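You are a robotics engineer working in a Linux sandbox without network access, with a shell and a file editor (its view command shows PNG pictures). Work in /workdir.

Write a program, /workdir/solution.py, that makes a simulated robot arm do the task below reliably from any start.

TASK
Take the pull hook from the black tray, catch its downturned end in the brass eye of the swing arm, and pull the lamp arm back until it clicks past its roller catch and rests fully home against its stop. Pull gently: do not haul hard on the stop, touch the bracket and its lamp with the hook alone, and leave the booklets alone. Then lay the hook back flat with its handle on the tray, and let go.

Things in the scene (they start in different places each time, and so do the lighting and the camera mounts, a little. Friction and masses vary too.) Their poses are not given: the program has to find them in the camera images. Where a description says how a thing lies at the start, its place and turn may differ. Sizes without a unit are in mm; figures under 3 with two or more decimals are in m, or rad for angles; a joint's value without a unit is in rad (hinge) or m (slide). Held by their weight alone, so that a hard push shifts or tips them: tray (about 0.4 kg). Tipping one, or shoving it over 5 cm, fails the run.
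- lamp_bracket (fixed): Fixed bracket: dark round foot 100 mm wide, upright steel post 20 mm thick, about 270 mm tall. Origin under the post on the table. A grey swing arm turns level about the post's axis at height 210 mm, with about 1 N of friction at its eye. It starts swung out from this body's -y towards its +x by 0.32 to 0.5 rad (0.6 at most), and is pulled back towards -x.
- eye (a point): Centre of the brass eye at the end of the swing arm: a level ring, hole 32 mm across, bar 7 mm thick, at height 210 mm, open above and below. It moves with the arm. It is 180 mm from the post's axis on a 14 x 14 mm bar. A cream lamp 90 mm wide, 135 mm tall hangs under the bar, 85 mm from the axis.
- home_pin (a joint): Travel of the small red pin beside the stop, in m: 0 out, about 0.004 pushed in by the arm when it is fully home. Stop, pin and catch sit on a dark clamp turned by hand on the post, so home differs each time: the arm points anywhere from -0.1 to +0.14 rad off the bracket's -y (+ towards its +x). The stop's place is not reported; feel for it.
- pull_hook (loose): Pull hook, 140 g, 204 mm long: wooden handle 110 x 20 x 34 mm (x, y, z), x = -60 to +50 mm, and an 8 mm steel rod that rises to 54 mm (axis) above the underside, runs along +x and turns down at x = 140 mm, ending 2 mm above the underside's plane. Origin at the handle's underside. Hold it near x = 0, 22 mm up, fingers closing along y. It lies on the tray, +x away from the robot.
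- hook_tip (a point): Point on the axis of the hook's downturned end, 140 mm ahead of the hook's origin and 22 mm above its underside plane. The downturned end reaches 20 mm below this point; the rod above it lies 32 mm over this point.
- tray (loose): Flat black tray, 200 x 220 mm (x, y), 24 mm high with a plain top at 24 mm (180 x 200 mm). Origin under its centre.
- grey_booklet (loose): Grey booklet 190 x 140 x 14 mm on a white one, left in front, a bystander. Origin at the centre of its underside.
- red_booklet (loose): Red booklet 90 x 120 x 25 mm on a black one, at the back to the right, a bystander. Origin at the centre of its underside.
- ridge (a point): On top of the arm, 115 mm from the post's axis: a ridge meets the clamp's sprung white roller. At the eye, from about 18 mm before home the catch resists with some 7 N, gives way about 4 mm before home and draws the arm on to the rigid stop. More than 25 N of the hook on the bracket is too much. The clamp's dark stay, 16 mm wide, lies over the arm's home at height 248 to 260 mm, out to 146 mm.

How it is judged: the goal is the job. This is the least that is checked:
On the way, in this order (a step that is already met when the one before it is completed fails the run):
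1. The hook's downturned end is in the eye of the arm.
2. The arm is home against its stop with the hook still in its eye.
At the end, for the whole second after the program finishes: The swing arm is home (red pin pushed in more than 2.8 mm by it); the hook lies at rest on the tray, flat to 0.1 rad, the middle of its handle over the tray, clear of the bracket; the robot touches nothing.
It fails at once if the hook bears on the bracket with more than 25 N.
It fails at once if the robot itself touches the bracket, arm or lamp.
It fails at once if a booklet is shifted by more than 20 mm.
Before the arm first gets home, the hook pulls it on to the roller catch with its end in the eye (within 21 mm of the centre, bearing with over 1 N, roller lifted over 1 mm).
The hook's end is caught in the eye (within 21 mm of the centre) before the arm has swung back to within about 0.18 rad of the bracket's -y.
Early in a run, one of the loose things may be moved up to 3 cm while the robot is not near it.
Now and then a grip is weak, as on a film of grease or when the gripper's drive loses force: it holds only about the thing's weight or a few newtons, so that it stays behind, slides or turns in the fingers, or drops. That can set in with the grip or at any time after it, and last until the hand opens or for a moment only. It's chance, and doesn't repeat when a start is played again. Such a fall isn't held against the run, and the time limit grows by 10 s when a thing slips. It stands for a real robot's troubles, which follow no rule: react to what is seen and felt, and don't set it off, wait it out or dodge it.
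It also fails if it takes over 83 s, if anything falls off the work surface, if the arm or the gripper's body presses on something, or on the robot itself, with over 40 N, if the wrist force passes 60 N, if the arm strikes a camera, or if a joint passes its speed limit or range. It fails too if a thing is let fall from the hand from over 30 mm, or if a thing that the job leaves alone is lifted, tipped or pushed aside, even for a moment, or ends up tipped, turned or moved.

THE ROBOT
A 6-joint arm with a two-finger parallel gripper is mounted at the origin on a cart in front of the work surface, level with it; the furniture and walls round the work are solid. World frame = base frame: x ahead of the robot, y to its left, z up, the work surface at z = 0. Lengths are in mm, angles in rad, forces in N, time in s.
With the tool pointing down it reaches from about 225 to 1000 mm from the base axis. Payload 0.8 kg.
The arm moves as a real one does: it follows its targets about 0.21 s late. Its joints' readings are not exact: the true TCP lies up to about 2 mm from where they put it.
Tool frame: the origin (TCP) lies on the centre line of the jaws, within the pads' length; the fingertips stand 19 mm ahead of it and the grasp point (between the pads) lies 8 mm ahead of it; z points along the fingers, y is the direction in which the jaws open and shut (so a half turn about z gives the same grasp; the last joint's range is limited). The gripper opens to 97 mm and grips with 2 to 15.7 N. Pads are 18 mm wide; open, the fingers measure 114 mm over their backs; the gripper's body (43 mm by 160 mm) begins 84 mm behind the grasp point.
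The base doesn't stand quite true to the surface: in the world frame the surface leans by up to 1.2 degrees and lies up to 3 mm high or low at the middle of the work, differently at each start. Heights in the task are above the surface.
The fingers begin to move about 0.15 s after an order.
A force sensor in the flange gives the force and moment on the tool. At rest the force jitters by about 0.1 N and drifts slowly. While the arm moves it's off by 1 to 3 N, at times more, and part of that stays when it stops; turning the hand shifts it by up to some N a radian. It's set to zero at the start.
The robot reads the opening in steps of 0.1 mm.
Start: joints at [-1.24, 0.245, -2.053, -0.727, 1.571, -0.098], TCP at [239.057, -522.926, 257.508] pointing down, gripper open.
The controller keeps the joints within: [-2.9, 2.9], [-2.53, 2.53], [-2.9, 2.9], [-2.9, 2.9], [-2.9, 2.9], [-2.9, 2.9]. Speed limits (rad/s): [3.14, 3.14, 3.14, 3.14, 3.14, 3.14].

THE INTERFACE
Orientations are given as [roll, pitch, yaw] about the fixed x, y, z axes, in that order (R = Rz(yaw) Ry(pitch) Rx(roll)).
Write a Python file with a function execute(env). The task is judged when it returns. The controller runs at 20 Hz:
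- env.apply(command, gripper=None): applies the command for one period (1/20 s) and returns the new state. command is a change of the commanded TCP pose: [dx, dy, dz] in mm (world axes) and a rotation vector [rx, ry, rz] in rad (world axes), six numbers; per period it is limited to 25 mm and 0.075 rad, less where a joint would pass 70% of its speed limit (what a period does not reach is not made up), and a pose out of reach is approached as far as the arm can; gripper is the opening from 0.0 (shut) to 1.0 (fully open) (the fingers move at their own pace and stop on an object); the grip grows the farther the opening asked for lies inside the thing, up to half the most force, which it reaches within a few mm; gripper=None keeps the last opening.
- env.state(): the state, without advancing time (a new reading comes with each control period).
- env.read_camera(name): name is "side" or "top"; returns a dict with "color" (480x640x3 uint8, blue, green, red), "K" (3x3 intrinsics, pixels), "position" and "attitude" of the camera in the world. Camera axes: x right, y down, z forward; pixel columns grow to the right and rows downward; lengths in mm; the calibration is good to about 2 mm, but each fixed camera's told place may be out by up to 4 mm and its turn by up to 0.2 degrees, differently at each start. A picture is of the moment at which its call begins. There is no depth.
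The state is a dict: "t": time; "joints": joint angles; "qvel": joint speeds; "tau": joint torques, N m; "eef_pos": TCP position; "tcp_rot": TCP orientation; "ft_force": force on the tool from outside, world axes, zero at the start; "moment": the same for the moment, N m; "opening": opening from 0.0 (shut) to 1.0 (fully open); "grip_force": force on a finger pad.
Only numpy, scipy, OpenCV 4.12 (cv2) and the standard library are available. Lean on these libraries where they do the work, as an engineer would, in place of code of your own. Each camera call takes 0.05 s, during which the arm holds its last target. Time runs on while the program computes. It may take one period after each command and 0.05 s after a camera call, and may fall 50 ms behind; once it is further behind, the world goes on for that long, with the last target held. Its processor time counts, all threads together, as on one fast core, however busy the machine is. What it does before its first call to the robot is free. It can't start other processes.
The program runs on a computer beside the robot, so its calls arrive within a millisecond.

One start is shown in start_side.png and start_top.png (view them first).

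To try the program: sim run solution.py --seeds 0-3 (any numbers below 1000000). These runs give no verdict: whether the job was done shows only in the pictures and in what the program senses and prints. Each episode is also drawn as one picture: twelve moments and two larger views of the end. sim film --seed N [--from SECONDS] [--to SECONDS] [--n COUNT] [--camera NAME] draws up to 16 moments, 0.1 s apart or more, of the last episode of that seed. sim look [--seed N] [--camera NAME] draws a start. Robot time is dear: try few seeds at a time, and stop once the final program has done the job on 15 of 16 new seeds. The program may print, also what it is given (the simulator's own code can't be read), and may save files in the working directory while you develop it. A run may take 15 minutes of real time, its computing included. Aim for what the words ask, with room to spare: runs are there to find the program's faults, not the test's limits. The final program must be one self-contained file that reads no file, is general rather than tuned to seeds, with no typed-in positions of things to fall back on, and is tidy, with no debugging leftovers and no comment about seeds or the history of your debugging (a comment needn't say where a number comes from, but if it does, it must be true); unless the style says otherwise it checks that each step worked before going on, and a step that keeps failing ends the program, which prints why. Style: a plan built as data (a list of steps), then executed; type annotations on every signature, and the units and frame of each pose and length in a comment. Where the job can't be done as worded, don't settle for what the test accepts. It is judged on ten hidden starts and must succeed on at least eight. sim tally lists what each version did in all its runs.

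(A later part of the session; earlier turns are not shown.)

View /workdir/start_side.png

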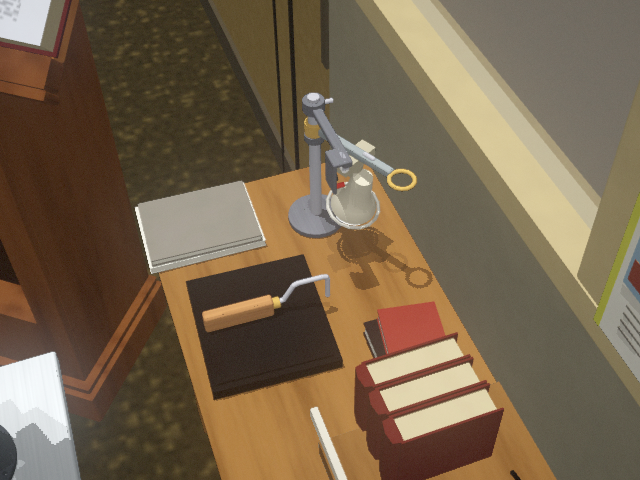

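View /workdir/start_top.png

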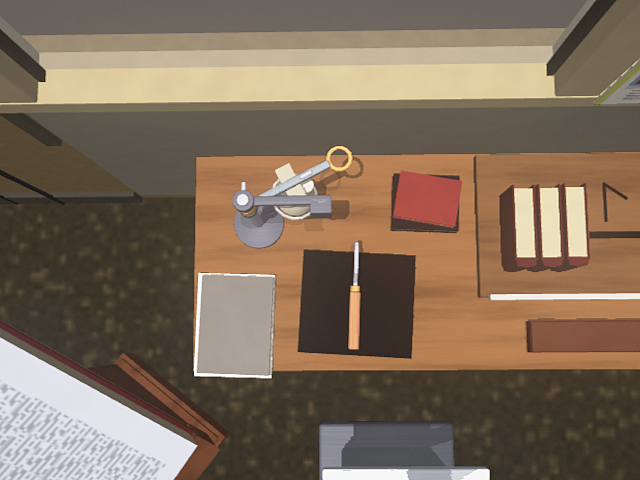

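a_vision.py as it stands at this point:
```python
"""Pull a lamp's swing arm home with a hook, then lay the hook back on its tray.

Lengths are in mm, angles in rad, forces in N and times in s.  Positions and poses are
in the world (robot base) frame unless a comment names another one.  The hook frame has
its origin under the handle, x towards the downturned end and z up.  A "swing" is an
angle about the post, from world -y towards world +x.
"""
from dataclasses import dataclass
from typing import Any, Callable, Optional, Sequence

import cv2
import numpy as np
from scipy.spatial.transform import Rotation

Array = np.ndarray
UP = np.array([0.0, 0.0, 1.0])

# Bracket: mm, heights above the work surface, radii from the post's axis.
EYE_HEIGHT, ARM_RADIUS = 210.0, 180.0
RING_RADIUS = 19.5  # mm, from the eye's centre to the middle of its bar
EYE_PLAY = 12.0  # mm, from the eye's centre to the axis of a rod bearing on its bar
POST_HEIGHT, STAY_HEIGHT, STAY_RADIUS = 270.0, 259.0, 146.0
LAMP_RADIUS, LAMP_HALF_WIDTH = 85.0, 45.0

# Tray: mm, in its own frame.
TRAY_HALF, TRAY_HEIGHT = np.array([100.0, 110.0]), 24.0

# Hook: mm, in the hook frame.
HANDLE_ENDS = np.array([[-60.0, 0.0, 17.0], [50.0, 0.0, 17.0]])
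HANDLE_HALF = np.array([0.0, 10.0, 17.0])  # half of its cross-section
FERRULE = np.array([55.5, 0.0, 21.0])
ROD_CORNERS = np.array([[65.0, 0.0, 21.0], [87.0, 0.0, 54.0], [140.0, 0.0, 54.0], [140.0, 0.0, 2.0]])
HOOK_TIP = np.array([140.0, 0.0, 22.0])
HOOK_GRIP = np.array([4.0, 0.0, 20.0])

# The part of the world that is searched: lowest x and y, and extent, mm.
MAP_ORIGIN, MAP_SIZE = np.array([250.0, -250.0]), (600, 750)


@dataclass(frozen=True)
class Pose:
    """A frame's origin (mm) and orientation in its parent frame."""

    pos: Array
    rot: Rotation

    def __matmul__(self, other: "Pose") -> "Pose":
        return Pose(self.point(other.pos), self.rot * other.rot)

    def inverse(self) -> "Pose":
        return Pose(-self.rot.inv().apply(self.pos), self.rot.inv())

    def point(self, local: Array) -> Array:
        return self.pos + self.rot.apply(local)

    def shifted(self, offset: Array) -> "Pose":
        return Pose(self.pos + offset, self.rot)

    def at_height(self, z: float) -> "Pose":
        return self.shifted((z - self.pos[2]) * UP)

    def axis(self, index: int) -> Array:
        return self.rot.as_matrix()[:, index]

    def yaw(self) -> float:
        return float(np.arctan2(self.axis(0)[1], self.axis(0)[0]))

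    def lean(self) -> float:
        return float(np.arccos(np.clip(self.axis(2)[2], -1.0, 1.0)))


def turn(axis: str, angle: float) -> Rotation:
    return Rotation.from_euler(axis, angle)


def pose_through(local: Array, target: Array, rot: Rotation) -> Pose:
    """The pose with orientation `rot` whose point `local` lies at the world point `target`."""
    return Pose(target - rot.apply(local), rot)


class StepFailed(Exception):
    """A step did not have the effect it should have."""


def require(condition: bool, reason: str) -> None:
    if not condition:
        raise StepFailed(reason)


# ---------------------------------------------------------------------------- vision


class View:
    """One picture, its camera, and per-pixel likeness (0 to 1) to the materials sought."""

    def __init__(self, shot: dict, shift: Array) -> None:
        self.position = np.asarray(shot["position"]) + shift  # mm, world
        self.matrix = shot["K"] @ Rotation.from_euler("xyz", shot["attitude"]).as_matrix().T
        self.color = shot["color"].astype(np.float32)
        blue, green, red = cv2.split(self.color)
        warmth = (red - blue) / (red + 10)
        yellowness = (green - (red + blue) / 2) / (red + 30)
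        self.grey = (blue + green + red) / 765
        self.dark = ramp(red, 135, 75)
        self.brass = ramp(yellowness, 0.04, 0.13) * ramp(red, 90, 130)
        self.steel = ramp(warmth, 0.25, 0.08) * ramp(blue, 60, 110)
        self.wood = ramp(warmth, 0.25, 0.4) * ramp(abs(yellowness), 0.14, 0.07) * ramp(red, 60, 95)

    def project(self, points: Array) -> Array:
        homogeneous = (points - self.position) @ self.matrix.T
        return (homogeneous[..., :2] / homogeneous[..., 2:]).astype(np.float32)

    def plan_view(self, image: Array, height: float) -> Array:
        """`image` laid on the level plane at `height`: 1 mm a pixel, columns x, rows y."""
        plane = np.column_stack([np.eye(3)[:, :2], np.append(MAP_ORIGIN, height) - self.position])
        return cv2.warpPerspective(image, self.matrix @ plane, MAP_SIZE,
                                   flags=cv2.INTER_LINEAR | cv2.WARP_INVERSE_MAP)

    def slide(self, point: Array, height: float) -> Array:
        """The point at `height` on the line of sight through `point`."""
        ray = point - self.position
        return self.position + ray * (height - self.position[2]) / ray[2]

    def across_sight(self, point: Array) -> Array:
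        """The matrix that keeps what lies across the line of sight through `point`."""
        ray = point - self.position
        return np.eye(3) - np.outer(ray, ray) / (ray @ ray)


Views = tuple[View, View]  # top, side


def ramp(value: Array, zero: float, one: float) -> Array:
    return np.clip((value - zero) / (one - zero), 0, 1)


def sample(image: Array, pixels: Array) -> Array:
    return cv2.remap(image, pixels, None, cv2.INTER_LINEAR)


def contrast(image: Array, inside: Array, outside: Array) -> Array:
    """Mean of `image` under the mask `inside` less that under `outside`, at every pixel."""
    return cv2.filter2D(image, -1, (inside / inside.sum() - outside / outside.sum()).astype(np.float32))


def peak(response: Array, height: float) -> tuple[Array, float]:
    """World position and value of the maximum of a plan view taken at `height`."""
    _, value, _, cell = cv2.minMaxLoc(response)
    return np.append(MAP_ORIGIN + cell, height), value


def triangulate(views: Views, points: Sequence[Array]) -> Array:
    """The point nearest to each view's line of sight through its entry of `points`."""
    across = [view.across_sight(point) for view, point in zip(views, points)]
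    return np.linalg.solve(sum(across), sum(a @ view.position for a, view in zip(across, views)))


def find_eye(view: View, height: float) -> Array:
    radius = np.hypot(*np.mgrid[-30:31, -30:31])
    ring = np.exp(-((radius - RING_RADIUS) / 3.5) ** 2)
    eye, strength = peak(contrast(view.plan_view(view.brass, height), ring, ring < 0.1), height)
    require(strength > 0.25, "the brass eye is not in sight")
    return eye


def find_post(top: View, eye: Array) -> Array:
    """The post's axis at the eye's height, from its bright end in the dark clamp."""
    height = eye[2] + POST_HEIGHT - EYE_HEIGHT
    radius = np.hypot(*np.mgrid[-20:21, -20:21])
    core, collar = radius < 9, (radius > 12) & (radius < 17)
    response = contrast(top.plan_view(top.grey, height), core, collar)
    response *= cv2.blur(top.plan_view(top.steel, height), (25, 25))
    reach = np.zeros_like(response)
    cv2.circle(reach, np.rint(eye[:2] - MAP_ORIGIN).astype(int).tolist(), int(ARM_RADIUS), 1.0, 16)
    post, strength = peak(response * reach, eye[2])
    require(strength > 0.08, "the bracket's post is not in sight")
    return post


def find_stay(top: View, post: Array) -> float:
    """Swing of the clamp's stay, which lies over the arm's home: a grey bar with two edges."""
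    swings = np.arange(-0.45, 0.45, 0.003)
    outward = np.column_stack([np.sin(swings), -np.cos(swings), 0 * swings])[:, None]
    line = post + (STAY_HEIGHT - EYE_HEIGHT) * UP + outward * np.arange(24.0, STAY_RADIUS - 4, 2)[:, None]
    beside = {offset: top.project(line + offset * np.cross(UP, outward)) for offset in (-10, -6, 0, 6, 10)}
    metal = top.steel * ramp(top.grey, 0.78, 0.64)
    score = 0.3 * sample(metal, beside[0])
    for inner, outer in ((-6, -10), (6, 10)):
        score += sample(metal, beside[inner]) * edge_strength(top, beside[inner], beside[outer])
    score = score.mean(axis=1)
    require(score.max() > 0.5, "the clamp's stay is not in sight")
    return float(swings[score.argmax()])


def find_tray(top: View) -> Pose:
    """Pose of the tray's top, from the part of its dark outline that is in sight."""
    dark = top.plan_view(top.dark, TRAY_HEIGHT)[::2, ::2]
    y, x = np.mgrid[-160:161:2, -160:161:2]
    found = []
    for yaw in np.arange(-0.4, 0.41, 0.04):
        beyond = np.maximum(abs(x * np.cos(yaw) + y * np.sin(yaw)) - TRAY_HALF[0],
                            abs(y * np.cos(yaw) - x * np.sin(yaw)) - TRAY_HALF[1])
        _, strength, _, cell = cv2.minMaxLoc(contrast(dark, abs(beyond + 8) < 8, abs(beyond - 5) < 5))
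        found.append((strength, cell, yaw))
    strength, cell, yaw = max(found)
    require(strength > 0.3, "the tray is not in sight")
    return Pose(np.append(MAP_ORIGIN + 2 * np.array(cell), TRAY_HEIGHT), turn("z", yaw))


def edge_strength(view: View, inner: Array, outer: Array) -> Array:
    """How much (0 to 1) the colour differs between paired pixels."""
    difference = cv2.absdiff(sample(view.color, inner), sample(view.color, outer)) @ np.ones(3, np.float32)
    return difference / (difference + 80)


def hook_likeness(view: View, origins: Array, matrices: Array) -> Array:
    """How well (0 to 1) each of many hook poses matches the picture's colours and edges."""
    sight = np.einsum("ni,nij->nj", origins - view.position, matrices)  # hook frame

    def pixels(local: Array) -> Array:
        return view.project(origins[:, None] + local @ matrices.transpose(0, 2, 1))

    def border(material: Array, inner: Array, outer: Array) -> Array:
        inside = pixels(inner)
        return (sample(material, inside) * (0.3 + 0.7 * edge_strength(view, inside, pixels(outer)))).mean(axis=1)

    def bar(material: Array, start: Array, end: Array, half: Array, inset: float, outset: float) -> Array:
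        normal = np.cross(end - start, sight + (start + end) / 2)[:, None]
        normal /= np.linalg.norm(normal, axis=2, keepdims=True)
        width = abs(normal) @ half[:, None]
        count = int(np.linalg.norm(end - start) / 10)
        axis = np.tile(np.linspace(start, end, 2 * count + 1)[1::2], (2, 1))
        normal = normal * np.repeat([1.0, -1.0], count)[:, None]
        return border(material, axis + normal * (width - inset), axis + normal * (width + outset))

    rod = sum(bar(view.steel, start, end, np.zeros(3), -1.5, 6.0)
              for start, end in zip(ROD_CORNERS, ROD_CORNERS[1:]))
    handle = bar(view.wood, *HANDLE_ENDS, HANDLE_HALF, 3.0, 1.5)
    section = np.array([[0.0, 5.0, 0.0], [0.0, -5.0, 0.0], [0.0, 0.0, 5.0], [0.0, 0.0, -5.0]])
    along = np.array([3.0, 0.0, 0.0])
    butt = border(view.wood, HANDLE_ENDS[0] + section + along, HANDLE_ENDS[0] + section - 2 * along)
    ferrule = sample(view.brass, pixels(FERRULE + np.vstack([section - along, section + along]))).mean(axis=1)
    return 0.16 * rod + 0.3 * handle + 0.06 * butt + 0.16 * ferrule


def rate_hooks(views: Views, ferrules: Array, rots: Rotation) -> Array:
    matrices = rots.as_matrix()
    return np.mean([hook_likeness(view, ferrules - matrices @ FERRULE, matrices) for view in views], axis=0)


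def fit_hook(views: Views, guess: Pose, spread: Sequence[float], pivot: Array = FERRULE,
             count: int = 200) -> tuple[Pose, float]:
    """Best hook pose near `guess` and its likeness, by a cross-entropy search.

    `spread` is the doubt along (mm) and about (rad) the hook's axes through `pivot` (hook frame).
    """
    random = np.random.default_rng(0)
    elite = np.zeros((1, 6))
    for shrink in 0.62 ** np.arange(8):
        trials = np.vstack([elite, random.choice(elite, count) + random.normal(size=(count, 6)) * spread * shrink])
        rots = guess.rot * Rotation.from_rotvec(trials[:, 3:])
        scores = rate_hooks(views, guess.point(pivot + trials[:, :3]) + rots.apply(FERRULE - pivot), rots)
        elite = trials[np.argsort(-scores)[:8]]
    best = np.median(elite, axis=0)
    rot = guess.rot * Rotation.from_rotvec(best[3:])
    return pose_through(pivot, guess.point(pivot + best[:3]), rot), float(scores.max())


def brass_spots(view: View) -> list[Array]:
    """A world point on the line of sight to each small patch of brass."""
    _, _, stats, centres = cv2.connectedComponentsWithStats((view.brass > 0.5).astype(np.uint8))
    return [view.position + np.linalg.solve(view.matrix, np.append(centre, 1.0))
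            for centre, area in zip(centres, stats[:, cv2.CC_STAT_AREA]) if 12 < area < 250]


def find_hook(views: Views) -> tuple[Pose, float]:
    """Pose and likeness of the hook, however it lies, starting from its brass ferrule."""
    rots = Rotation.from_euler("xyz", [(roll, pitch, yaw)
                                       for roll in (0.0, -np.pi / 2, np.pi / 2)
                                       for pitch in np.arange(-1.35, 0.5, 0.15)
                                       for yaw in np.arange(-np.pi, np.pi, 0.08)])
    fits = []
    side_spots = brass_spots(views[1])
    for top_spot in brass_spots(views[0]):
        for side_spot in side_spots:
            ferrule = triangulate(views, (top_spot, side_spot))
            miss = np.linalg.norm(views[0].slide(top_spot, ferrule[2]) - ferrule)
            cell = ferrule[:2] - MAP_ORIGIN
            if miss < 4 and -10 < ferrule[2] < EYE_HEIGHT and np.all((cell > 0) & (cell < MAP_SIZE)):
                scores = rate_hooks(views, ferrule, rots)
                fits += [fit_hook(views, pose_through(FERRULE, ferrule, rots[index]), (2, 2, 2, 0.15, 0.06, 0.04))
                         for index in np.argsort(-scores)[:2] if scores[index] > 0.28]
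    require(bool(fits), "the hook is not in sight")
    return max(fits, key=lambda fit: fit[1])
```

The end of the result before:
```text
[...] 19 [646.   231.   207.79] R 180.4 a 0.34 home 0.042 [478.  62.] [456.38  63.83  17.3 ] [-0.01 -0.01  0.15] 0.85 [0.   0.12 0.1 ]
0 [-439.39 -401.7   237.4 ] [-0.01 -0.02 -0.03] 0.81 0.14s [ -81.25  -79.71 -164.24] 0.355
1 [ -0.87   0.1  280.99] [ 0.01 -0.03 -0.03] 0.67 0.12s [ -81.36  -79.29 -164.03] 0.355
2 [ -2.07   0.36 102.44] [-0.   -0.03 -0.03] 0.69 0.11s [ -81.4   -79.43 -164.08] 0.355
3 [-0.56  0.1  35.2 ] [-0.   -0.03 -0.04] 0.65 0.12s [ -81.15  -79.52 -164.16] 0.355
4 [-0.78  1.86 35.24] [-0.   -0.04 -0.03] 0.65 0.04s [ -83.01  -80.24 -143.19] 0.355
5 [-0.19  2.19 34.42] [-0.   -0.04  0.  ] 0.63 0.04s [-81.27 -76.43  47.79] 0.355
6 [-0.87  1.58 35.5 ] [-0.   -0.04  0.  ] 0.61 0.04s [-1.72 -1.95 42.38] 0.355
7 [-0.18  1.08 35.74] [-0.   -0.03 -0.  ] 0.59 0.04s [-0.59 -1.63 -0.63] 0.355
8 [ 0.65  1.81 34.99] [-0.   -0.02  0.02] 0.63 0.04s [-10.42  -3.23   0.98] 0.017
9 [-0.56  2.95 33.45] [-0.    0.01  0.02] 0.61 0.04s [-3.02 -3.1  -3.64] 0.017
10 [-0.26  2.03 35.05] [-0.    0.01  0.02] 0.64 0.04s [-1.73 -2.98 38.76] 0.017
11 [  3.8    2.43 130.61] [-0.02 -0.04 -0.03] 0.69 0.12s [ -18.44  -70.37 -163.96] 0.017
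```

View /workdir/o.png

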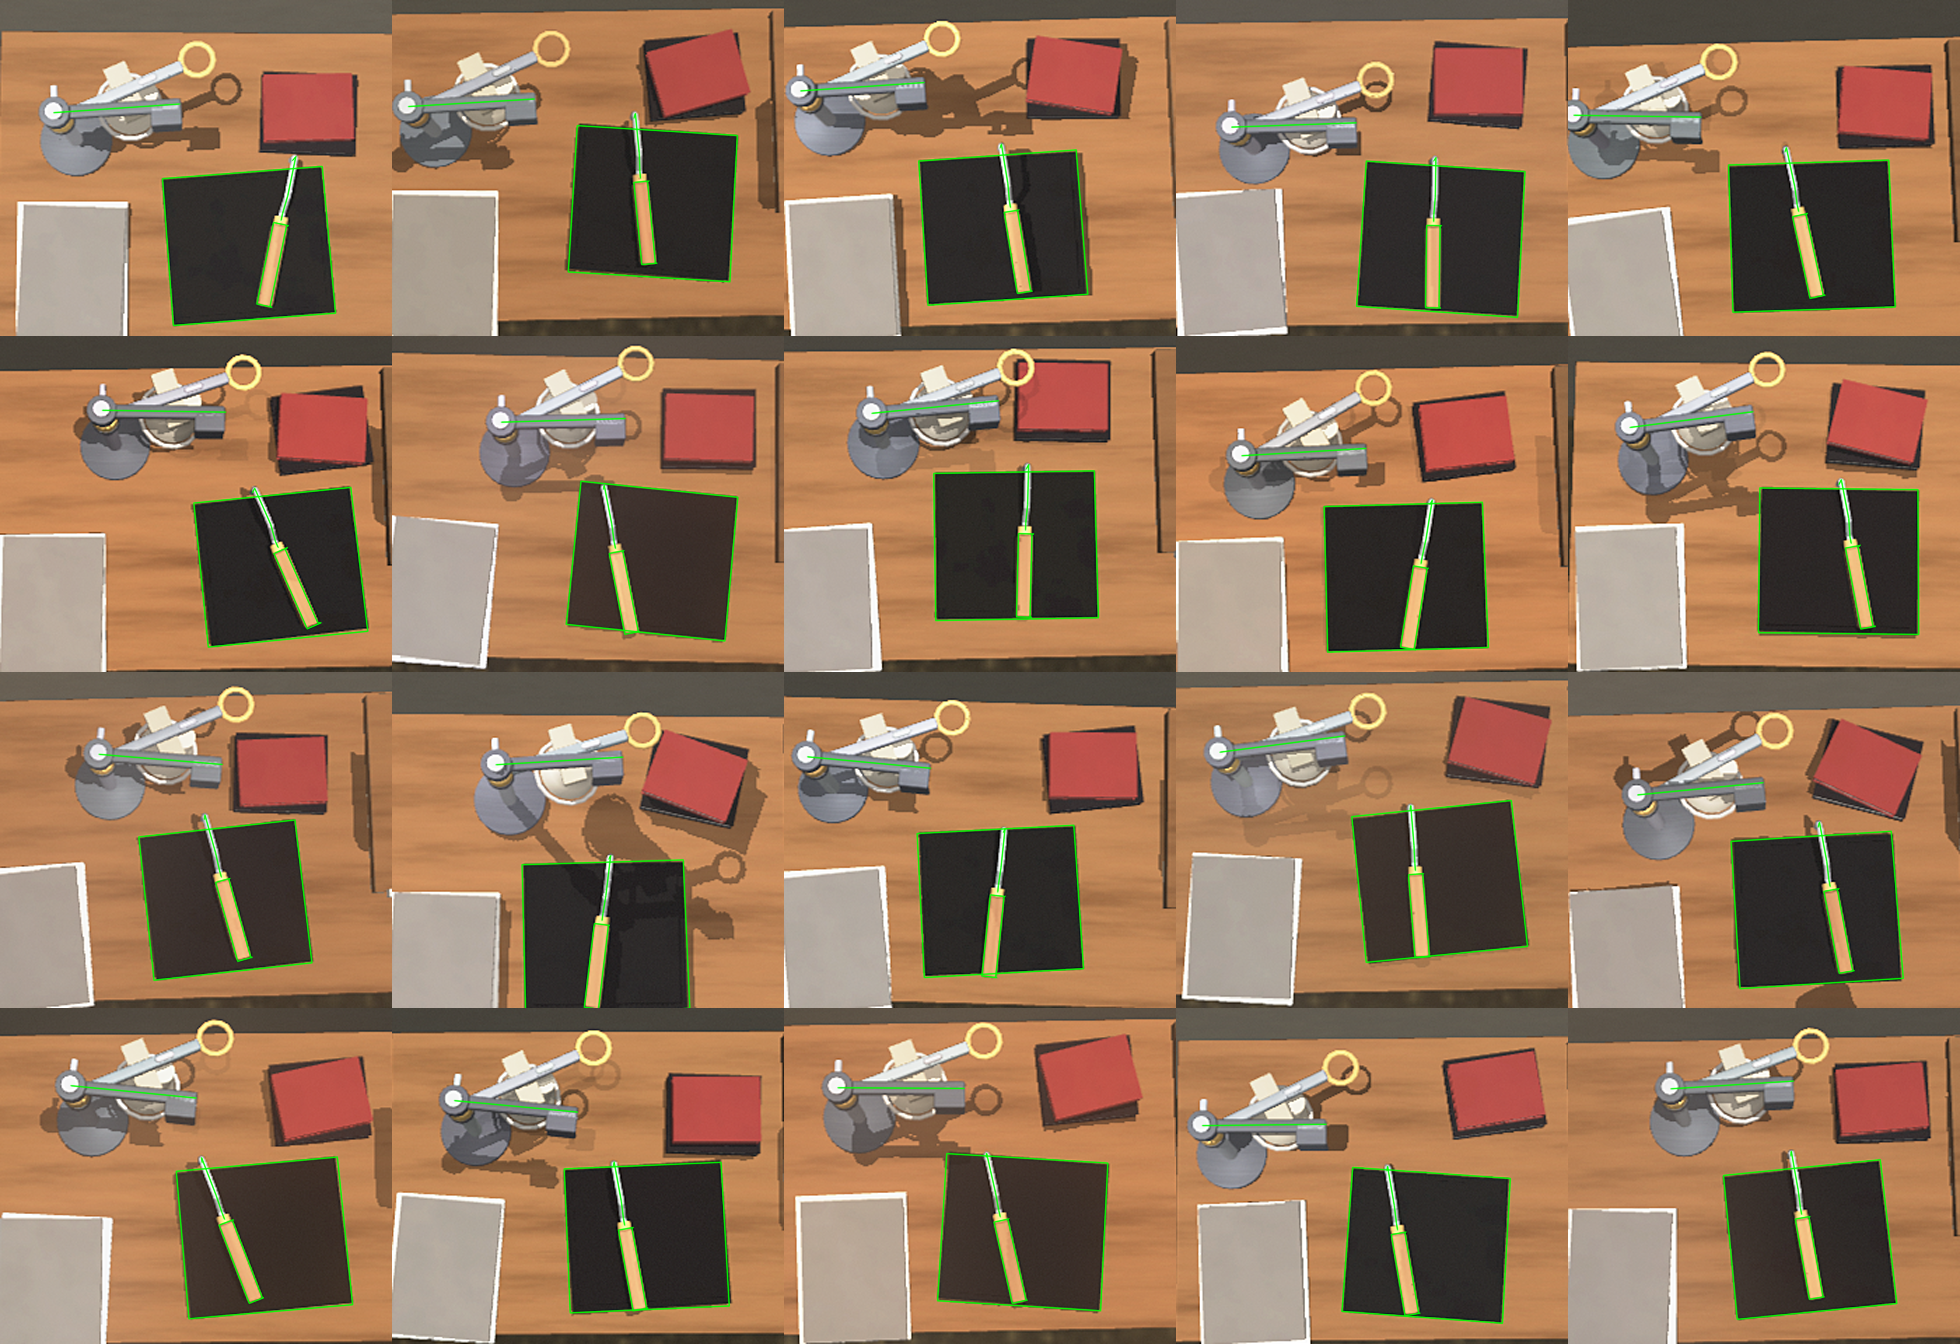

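```bash
cd /workdir; cat > b_robot.py <<'E'


# ---------------------------------------------------------------------------- robot

PERIOD = 0.05  # s
SETTLE = 0.35  # s for the arm to catch up with its target
FULL_OPENING = 97.0  # mm
GRASP_POINT = np.array([0.0, 0.0, 8.0])  # mm, tool frame
SENSOR_LEVER = 180.0  # mm, from the force sensor to the grasp point
TOOL_DOWN = turn("x", np.pi)


class Robot:
    """Smooth, force-guarded motion of the TCP.  Poses are in the world frame."""

    def __init__(self, env: Any) -> None:
        self.env = env
        self.target = self.pose()

    def pose(self) -> Pose:
        state = self.env.state()
        return Pose(np.array(state["eef_pos"]), Rotation.from_euler("xyz", state["tcp_rot"]))

    def sensed(self, key: str) -> Array:
        return np.array(self.env.state()[key])

    def gap(self) -> float:
        """Distance between the pads, mm."""
        return float(self.sensed("opening")) * FULL_OPENING

    def command(self, pose: Pose) -> None:
        self.env.apply(np.append(pose.pos - self.target.pos, (pose.rot * self.target.rot.inv()).as_rotvec()))
        self.target = pose

    def wait(self, seconds: float) -> None:
        for _ in range(round(seconds / PERIOD)):
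            self.command(self.target)

    def average(self, key: str) -> Array:
        readings = []
        for _ in range(3):
            self.wait(PERIOD)
            readings.append(self.sensed(key))
        return np.mean(readings, axis=0)

    def order_gap(self, gap: float) -> None:
        self.env.apply(np.zeros(6), gripper=gap / FULL_OPENING)

    def set_gap(self, gap: float) -> None:
        """Drive the fingers towards `gap` (mm) and wait until they stand still."""
        self.order_gap(gap)
        self.wait(0.2)
        for _ in range(12):
            before = self.gap()
            self.wait(0.15)
            if abs(self.gap() - before) < 0.3:
                return

    def glide(self, goal: Pose, shares: Array, halt: Callable[[], bool]) -> bool:
        """Go the given shares of the way to `goal`, one a period; tell whether `halt` cut it short."""
        start = self.target
        rotvec = (goal.rot * start.rot.inv()).as_rotvec()
        for share in shares:
            self.command(Pose(start.pos + share * (goal.pos - start.pos),
                              Rotation.from_rotvec(share * rotvec) * start.rot))
            if halt():
                self.stop_here()
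                return True
        return False

    def stop_here(self) -> None:
        """Take the target, which runs ahead of the arm, back to where the arm is."""
        lead = self.target.pos - self.pose().pos
        periods = int(np.linalg.norm(lead) / 15) + 1
        for _ in range(periods):
            self.command(self.target.shifted(-lead / periods))
        self.wait(SETTLE)

    def move(self, goal: Pose, speed: float = 200.0, settle: float = SETTLE) -> None:
        """Move straight to `goal` at a mean `speed` (mm/s), giving up on a collision."""
        distance = np.linalg.norm(goal.pos - self.target.pos)
        angle = (goal.rot * self.target.rot.inv()).magnitude()
        seconds = max(distance / speed, np.sqrt(distance / 150), angle / 0.7, PERIOD)
        phase = np.linspace(0, 1, int(seconds / PERIOD) + 2)[1:]
        limit = np.linalg.norm(self.sensed("ft_force")) + 12
        blocked = self.glide(goal, phase ** 2 * (3 - 2 * phase),
                             lambda: np.linalg.norm(self.sensed("ft_force")) > limit)
        require(not blocked, "the hand met an obstacle")
        self.wait(settle)

    def touch_down(self, depth: float) -> bool:
        """Sink slowly by at most `depth` (mm); tell whether something bore the hand up."""
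        free = self.average("ft_force")[2]
        return self.glide(self.target.shifted(-depth * UP), np.linspace(0, 1, int(depth / 0.5)),
                          lambda: self.sensed("ft_force")[2] > free + 4)
E
cat > c_job.py <<'E'


# ---------------------------------------------------------------------------- the job

OPEN_GAP = 60.0  # mm between the pads when they are clear of the handle
APPROACH = 70.0  # mm along the tool, from a grasp back to where it is started and left
CRUISE = 62.0  # mm, the carried hook's underside above the eye: clear of the stay
SLIP_LIMIT = 5.0  # mm that the handle may slide in the fingers
TURN_LIMIT = 0.15  # rad that it may turn in them
PULL_LIMIT = 16.0  # N
HOME_TOLERANCE = 5.0  # mm, of the eye from the line of the stay
MAX_FAILURES = 4  # of any one step


class Job:
    """The robot and what is known of the scene.  Positions and poses are in the world frame."""

    post: Array  # mm, the post's axis at the eye's height
    home: float  # swing of the stay
    hook: Pose  # as last seen
    tray: Pose  # of its top, as last seen
    gripped: Pose  # of the hook in the tool frame, when it was taken
    in_hand: Pose  # of the hook in the tool frame, as last seen

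    def __init__(self, env: Any) -> None:
        self.env = env
        self.robot = Robot(env)
        self.camera_shifts = np.zeros((2, 3))  # mm, added to the told places of the two cameras
        self.pulled_home = False

    def look(self) -> Views:
        top, side = self.env.read_camera("top"), self.env.read_camera("side")
        return View(top, self.camera_shifts[0]), View(side, self.camera_shifts[1])

    def eye(self, views: Views) -> Array:
        return find_eye(views[0], self.post[2])

    def swing(self, point: Array) -> float:
        return float(np.arctan2(point[0] - self.post[0], self.post[1] - point[1]))

    def short_of_home(self, point: Array) -> float:
        """Way (mm) along the eye's arc from `point` to the line of the stay."""
        return (self.swing(point) - self.home) * ARM_RADIUS

    def on_arm(self, swing: float, radius: float) -> Array:
        return self.post + radius * np.array([np.sin(swing), -np.cos(swing), 0.0])

    def pulling_pose(self, swing: float) -> Pose:
        """The hook with its end on the eye's arc, level with the grip, its handle clear of the clamp."""
        bearing = np.array([HOOK_TIP[0], 0.0, HOOK_GRIP[2]])
        return pose_through(bearing, self.on_arm(swing, ARM_RADIUS), turn("z", (swing + self.home) / 2))

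    def resting_pose(self) -> Pose:
        """The hook on the tray, as near its middle as leaves room to the bracket above."""
        def cost(pose: Pose) -> float:
            tip = pose.point(HOOK_TIP)
            room = min(np.linalg.norm((tip - self.on_arm(self.home, radius))[:2]) - half_width
                       for radius, half_width in ((LAMP_RADIUS, LAMP_HALF_WIDTH), (STAY_RADIUS, 30), (ARM_RADIUS, 23)))
            return 0.1 * np.linalg.norm(pose.pos - self.tray.pos) - min(room, 50)

        return min((self.tray @ Pose(np.array([-38.0, y, 0.0]), Rotation.identity())
                    for y in range(-60, 1, 10)), key=cost)

    def holding(self) -> bool:
        return 5 < self.robot.gap() < 42

    def carry(self, hook: Pose, speed: float = 200.0, settle: float = SETTLE) -> None:
        """Move the held hook to the pose `hook`."""
        self.robot.move(hook @ self.in_hand.inverse(), speed, settle)
        require(self.holding(), "the hook fell from the fingers")

    def watch_held_hook(self) -> Views:
        """Measure how the hook lies in the fingers, and return the pictures used."""
        require(self.holding(), "the hook fell from the fingers")
        tool = self.robot.pose()
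        views = self.look()
        guess = tool @ self.in_hand
        fits = [fit_hook(views, guess, (3, 1.5, 3, 0, 0.05, 0.01), HOOK_GRIP)]
        if fits[0][1] < 0.52:
            fits += [fit_hook(views, guess, (12, 2, 8, 0, pitch, 0.01), HOOK_GRIP, 800) for pitch in (0.15, 0.6)]
        hook, likeness = max(fits, key=lambda fit: fit[1])
        require(likeness > 0.33, "the hook is not seen in the fingers")
        self.hook, self.in_hand = hook, tool.inverse() @ hook
        return views

    def require_firm_grip(self) -> None:
        slid = np.linalg.norm((self.in_hand.point(HOOK_GRIP) - self.gripped.point(HOOK_GRIP))[[0, 2]])
        turned = (self.in_hand.rot * self.gripped.rot.inv()).magnitude()
        require(slid < SLIP_LIMIT and turned < TURN_LIMIT,
                f"the hook slid {slid:.0f} mm and turned {turned:.2f} rad in the fingers")

    def hooked(self, eye: Array) -> bool:
        """Whether the hook's downturned end, as last seen, passes through `eye`."""
        end = self.hook.point(np.linspace(*ROD_CORNERS[2:], 12))
        return bool(np.linalg.norm(end - eye, axis=1).min() < RING_RADIUS)


def survey(job: Job) -> None:
    """Make the cameras agree on the eye and on the tray's height, then find the bracket."""
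    views = job.look()
    sightings = [find_eye(view, EYE_HEIGHT) for view in views]
    eye = triangulate(views, sightings)
    require(np.linalg.norm(sightings[0] - sightings[1]) < 30, "the cameras disagree about the eye")
    job.camera_shifts += [view.across_sight(seen) @ (eye - view.position) for view, seen in zip(views, sightings)]
    rise = (TRAY_HEIGHT - find_hook(job.look()).pos[2]) * UP
    require(abs(rise[2]) < 20, "the hook is not seen at the tray's height")
    job.camera_shifts += rise
    views = job.look()
    job.post = find_post(views[0], eye + rise)
    job.home = find_stay(views[0], job.post)
    job.tray = find_tray(views[0])
    job.robot.order_gap(OPEN_GAP)
    job.robot.move(job.robot.target.at_height(job.post[2] + 80), settle=0)
    job.robot.move(Pose(job.resting_pose().pos, TOOL_DOWN).at_height(job.post[2] + 60), speed=240)


def handle_grasp(hook: Pose) -> Pose:
    """Tool pose that takes the hook by the sides of its handle."""
    return pose_through(GRASP_POINT, hook.point(HOOK_GRIP), turn("z", hook.yaw()) * TOOL_DOWN)


def backed_off(tool: Pose) -> Pose:
    return tool.shifted(-APPROACH * tool.axis(2))


def take_hook(job: Job) -> None:
    robot = job.robot
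    job.hook = find_hook(job.look())
    for _ in range(3):
        aimed_at = job.hook
        robot.move(backed_off(handle_grasp(aimed_at)))
        views = job.look()
        job.hook = find_hook(views, aimed_at)
        if np.linalg.norm(job.hook.pos - aimed_at.pos) < 5:
            break
    job.tray = find_tray(views[0])
    robot.move(handle_grasp(job.hook), speed=80)
    robot.set_gap(0.0)
    require(abs(robot.gap() - 2 * HANDLE_HALF[1]) < 3, "the fingers did not close on the handle")
    job.in_hand = handle_grasp(job.hook).inverse() @ job.hook
    job.watch_held_hook()
    job.gripped = job.in_hand
    robot.move(robot.target.shifted(15 * UP), speed=30)
    job.watch_held_hook()
    job.require_firm_grip()


def bring_over_eye(job: Job) -> None:
    rest, cruise = job.resting_pose(), job.post[2] + CRUISE
    job.carry(job.hook.at_height(TRAY_HEIGHT + 35), settle=0)
    job.carry(rest.at_height(TRAY_HEIGHT + 35), settle=0)
    job.carry(rest.at_height(cruise))
    eye = job.eye(job.watch_held_hook())
    job.require_firm_grip()
    above = job.pulling_pose(job.swing(eye))
    job.carry(above.at_height(cruise), settle=0)
    for _ in range(3):
        job.carry(above.at_height(eye[2] + 18))
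        job.watch_held_hook()
        job.require_firm_grip()
        if np.linalg.norm((job.hook.point(HOOK_TIP) - eye)[:2]) < 5:
            return
    raise StepFailed("the hook's end does not line up with the eye")


def catch_eye(job: Job) -> None:
    job.carry(job.pulling_pose(job.swing(job.hook.point(HOOK_TIP))), speed=45)
    eye = job.eye(job.watch_held_hook())
    job.require_firm_grip()
    require(np.linalg.norm(job.hook.point(HOOK_TIP) - eye) < EYE_PLAY + 2, "the hook's end is not in the eye")


def pull_home(job: Job) -> None:
    """Draw the eye along its arc until the catch gives way and the pull builds up on the stop."""
    robot = job.robot
    free = robot.average("moment")

    def pull() -> float:
        """The pull along the hook, N, from the moment, which is steadier than the force."""
        return float((free - robot.sensed("moment")) @ job.hook.axis(1)) * 1000 / SENSOR_LEVER

    def check_hold() -> Array:
        eye = job.eye(job.watch_held_hook())
        job.require_firm_grip()
        require(job.hooked(eye), "the hook left the eye")
        return eye

    held, swing = job.in_hand, job.swing(job.hook.point(HOOK_TIP))
    checked_at, least = swing, np.inf
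    while (swing - job.home) * ARM_RADIUS > -EYE_PLAY - 16:
        to_go = job.short_of_home((robot.pose() @ job.in_hand).point(HOOK_TIP)) + EYE_PLAY  # mm
        swing -= np.interp(to_go, (10, 30), (10, 25)) * PERIOD / ARM_RADIUS
        robot.command(job.pulling_pose(swing) @ held.inverse())
        force = pull()
        require(force < PULL_LIMIT, "the arm does not yield to a gentle pull")
        if to_go < 9:  # beyond the catch's crest, where only the stop makes the pull rise
            least = min(least, force)
        if force > max(least + 2, 4.5):
            robot.wait(SETTLE)
            firm = pull() > force
            if abs(job.short_of_home(check_hold())) < HOME_TOLERANCE and firm:
                job.pulled_home = True
                return
        elif (checked_at - swing) * ARM_RADIUS > 5:
            check_hold()
            checked_at = swing
    raise StepFailed("the stop was not felt")


def unhook(job: Job) -> None:
    """Slacken the pull, and lift the hook out of the eye and above the stay."""
    robot = job.robot
    eye = job.eye(job.watch_held_hook())
    if job.hooked(eye):
        robot.move(robot.target.shifted(0.85 * (eye - job.hook.point(HOOK_TIP)) * (1 - UP)), speed=30, settle=0.1)
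    for _ in range(3):
        robot.move(robot.target.shifted((eye[2] + CRUISE - job.hook.point(ROD_CORNERS[3])[2]) * UP), speed=80)
        job.watch_held_hook()
        if job.hook.point(ROD_CORNERS[3])[2] > eye[2] + CRUISE - 10:
            return
    raise StepFailed("the hook does not come free of the eye")


def check_home(job: Job) -> None:
    job.pulled_home = abs(job.short_of_home(job.eye(job.look()))) < HOME_TOLERANCE
    require(job.pulled_home, "the arm did not stay home")


def lay_hook_down(job: Job) -> None:
    """Set the hook on the tray; one that has turned far in the fingers levels itself there."""
    robot, rest = job.robot, job.resting_pose()

    def tool_at_rest() -> Pose:
        pinch = job.in_hand.inverse().point(GRASP_POINT)  # mm, hook frame
        droop = np.arctan2(job.in_hand.axis(0)[2], job.in_hand.axis(0)[0])
        return pose_through(GRASP_POINT, rest.point(pinch),
                            rest.rot * turn("y", -np.clip(droop, -0.3, 0.6)) * TOOL_DOWN)

    robot.move(tool_at_rest().at_height(max(robot.target.pos[2], tool_at_rest().pos[2] + 15)))
    job.watch_held_hook()
    robot.move(tool_at_rest().shifted(8 * UP), speed=150 if job.hook.lean() < 0.1 else 70)
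    require(robot.touch_down(24), "the tray was not felt under the hook")


def let_go(job: Job) -> None:
    job.robot.set_gap(OPEN_GAP)
    require(not job.holding(), "the fingers did not open")
    job.robot.move(backed_off(job.robot.target))


def check_hook_at_rest(job: Job) -> None:
    job.hook = find_hook(job.look(), job.resting_pose())
    middle = job.tray.inverse().point(job.hook.point(HANDLE_ENDS.mean(axis=0)))  # mm, tray frame
    require(job.hook.lean() < 0.1 and bool(np.all(abs(middle[:2]) < TRAY_HALF - 15)),
            "the hook does not lie flat on the tray")


def empty_hand(job: Job) -> None:
    """After a failure: put the hook back if it is still held, and leave the hand open."""
    if job.holding():
        job.watch_held_hook()
        if job.hook.pos[2] > job.post[2] - 80:
            unhook(job)
        lay_hook_down(job)
    let_go(job)


# ---------------------------------------------------------------------------- the plan


@dataclass(frozen=True)
class Step:
    """An action that checks its own effect, and the condition under which it is needed."""

    name: str
    action: Callable[[Job], None]
    needed: Callable[[Job], bool]


def always(job: Job) -> bool:
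    return True


def unsurveyed(job: Job) -> bool:
    return not hasattr(job, "tray")


def arm_out(job: Job) -> bool:
    return not job.pulled_home


def hook_aloft(job: Job) -> bool:
    return bool(job.hook.pos[2] > job.post[2] - 80)


PLAN = [
    Step("survey the scene", survey, unsurveyed),
    Step("take the hook", take_hook, always),
    Step("bring the hook over the eye", bring_over_eye, arm_out),
    Step("catch the eye", catch_eye, arm_out),
    Step("pull the arm home", pull_home, arm_out),
    Step("unhook", unhook, hook_aloft),
    Step("lay the hook down", lay_hook_down, always),
    Step("let go", let_go, always),
    Step("check the arm", check_home, always),
    Step("check the hook", check_hook_at_rest, always),
]


def execute(env: Any) -> None:
    cv2.setNumThreads(1)
    job = Job(env)
    for _ in range(3):
        try:
            for step in PLAN:
                if step.needed(job):
                    step.action(job)
                    print(f"{env.state()['t']:5.1f} s  {step.name}: done")
            return
        except StepFailed as failure:
            print(f"{env.state()['t']:5.1f} s  {step.name}: failed, {failure}")
            empty_hand(job)
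E
python3 - <<'E'
s=open('a_vision.py').read()
s=s.replace('''def find_hook(views: Views) -> tuple[Pose, float]:
    """Pose and likeness of the hook, however it lies, starting from its brass ferrule."""''','''def find_hook(views: Views, expected: Optional[Pose] = None) -> Pose:
    """Pose of the hook, however it lies, sought from its brass ferrule and near `expected`."""''')
s=s.replace("    fits = []\n","    fits = [fit_hook(views, expected, (5, 5, 3, 0.03, 0.03, 0.05))] if expected else []\n")
s=s.replace('''    require(bool(fits), "the hook is not in sight")
    return max(fits, key=lambda fit: fit[1])''','''    require(any(likeness > 0.45 for _, likeness in fits), "the hook is not in sight")
    return max(fits, key=lambda fit: fit[1])[0]''')
open('a_vision.py','w').write(s)
E
cat > dbg.py <<'E'

np.set_printoptions(suppress=True,precision=2,linewidth=200)
_L=[];_fit=fit_hook;_last=[0]
def fit_hook(*a):
    r=_fit(*a);_last.append(r[1]);return r
_w=Job.watch_held_hook
def _watch(j):
    _last.clear();v=_w(j);g=getattr(j,'gripped',j.in_hand)
    try: e=j.eye(v);x='tip-eye %s short %.1f'%(j.hook.point(HOOK_TIP)-e,j.short_of_home(e))
    except StepFailed: x=''
    _L.append('%.2f lik %s slid %s turn %s gf %.1f %s'%(j.env.state()['t'],np.array(_last),j.in_hand.point(HOOK_GRIP)-g.point(HOOK_GRIP),(j.in_hand.rot*g.rot.inv()).as_rotvec(),j.env.state()['grip_force'],x));return v
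Job.watch_held_hook=_watch
_fh=find_hook
def find_hook(*a):
    _last.clear()
    try: h=_fh(*a);_L.append('find %s %s'%(h.pos,h.rot.as_euler('xyz')));return h
    finally:_L.append('   %s'%np.array(_last))
_ex=execute
def execute(e0):
    env=LogEnv(e0)
    try:_ex(env)
    finally:
        env.read_camera('top');env.read_camera('side');env.st.append(_L);env.save()
E
cat > go.sh <<'E'
# usage: go.sh seeds [extra.py]
cat a_vision.py b_robot.py c_job.py > solution.py
cat solution.py logenv.py dbg.py $2 > dev.py
sim run dev.py --seeds $1 > last.txt; cat last.txt
awk '/^seed/{s=$2;sub(":","",s)} /KEY/{print "mv d/r_"$2".pkl d/x"s".pkl"}' last.txt | sh
E
cat > lg.py <<'E'
import pickle,sys
for a in sys.argv[1:]: print('--',a);print('\n'.join(pickle.load(open(f'd/x{a}.pkl','rb'))[0][-1]))
E
sh go.sh 0-2; python3 lg.py 0 1 2
```

```text
seed 0: stopped at 41.13 s: the program stopped with an error, or used up its computing time (41.13 s, 2.48 s of it while the program computed)
  peaks (forces smoothed over 0.04 s; joint_speed as a share of its limit): {'wrist_N': 16.61, 'joint_speed': 0.3}
  printed:
    Traceback (most recent call last):
      File "/workdir/dev.py", line 745, in execute
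        env.read_camera('top');env.read_camera('side');env.st.append(_L);env.save()
                                                                         ~~~~~~~~^^
      File "/workdir/dev.py", line 722, in save
        _pk.dump((s.st,s.im),open('d/r_%s.pkl'%k,'wb'))
        ~~~~~~~~^^^^^^^^^^^^^^^^^^^^^^^^^^^^^^^^^^^^^^^
    OSError: [Errno 27] File too large
      4.0 s  survey the scene: done
      8.9 s  take the hook: failed, the hook slid 13 mm and turned 0.02 rad in the fingers
     18.5 s  take the hook: done
     22.7 s  bring the hook over the eye: done
     24.2 s  catch the eye: done
     31.7 s  pull the arm home: done
     33.8 s  unhook: done
     38.8 s  lay the hook down: done
     40.7 s  let go: done
     40.8 s  check the arm: done
     41.0 s  check the hook: done
    KEY 433.433
seed 1: ran (34.22 s, 2.82 s of it while the program computed)
  peaks (forces smoothed over 0.04 s; joint_speed as a share of its limit): {'wrist_N': 14.72, 'joint_speed': 0.28}
  printed:
      4.0 s  survey the scene: done
      9.0 s  take the hook: done
     13.6 s  bring the hook over the eye: done
     15.1 s  catch the eye: done
     23.5 s  pull the arm home: done
     25.6 s  unhook: done
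     30.5 s  lay the hook down: done
     32.4 s  let go: done
     32.5 s  check the arm: done
     32.8 s  check the hook: done
    KEY 459.191
seed 2: ran (33.08 s, 2.28 s of it while the program computed)
  peaks (forces smoothed over 0.04 s; joint_speed as a share of its limit): {'wrist_N': 15.07, 'joint_speed': 0.29}
  printed:
      4.1 s  survey the scene: done
      9.0 s  take the hook: done
     13.6 s  bring the hook over the eye: done
     15.2 s  catch the eye: done
     22.4 s  pull the arm home: done
     24.4 s  unhook: done
     29.5 s  lay the hook down: done
     31.4 s  let go: done
     31.5 s  check the arm: done
     31.7 s  check the hook: done
    KEY 414.506
seed 0 drawn, picture: /workdir/pics/film_28_0.png
seed 1 drawn, picture: /workdir/pics/film_28_1.png
seed 2 drawn, picture: /workdir/pics/film_28_2.png
3 run
-- 0
Traceback (most recent call last):
  File "/workdir/lg.py", line 2, in <module>
    for a in sys.argv[1:]: print('--',a);print('\n'.join(pickle.load(open(f'd/x{a}.pkl','rb'))[0][-1]))
                                                         ~~~~~~~~~~~^^^^^^^^^^^^^^^^^^^^^^^^^^
_pickle.UnpicklingError: pickle data was truncated
```

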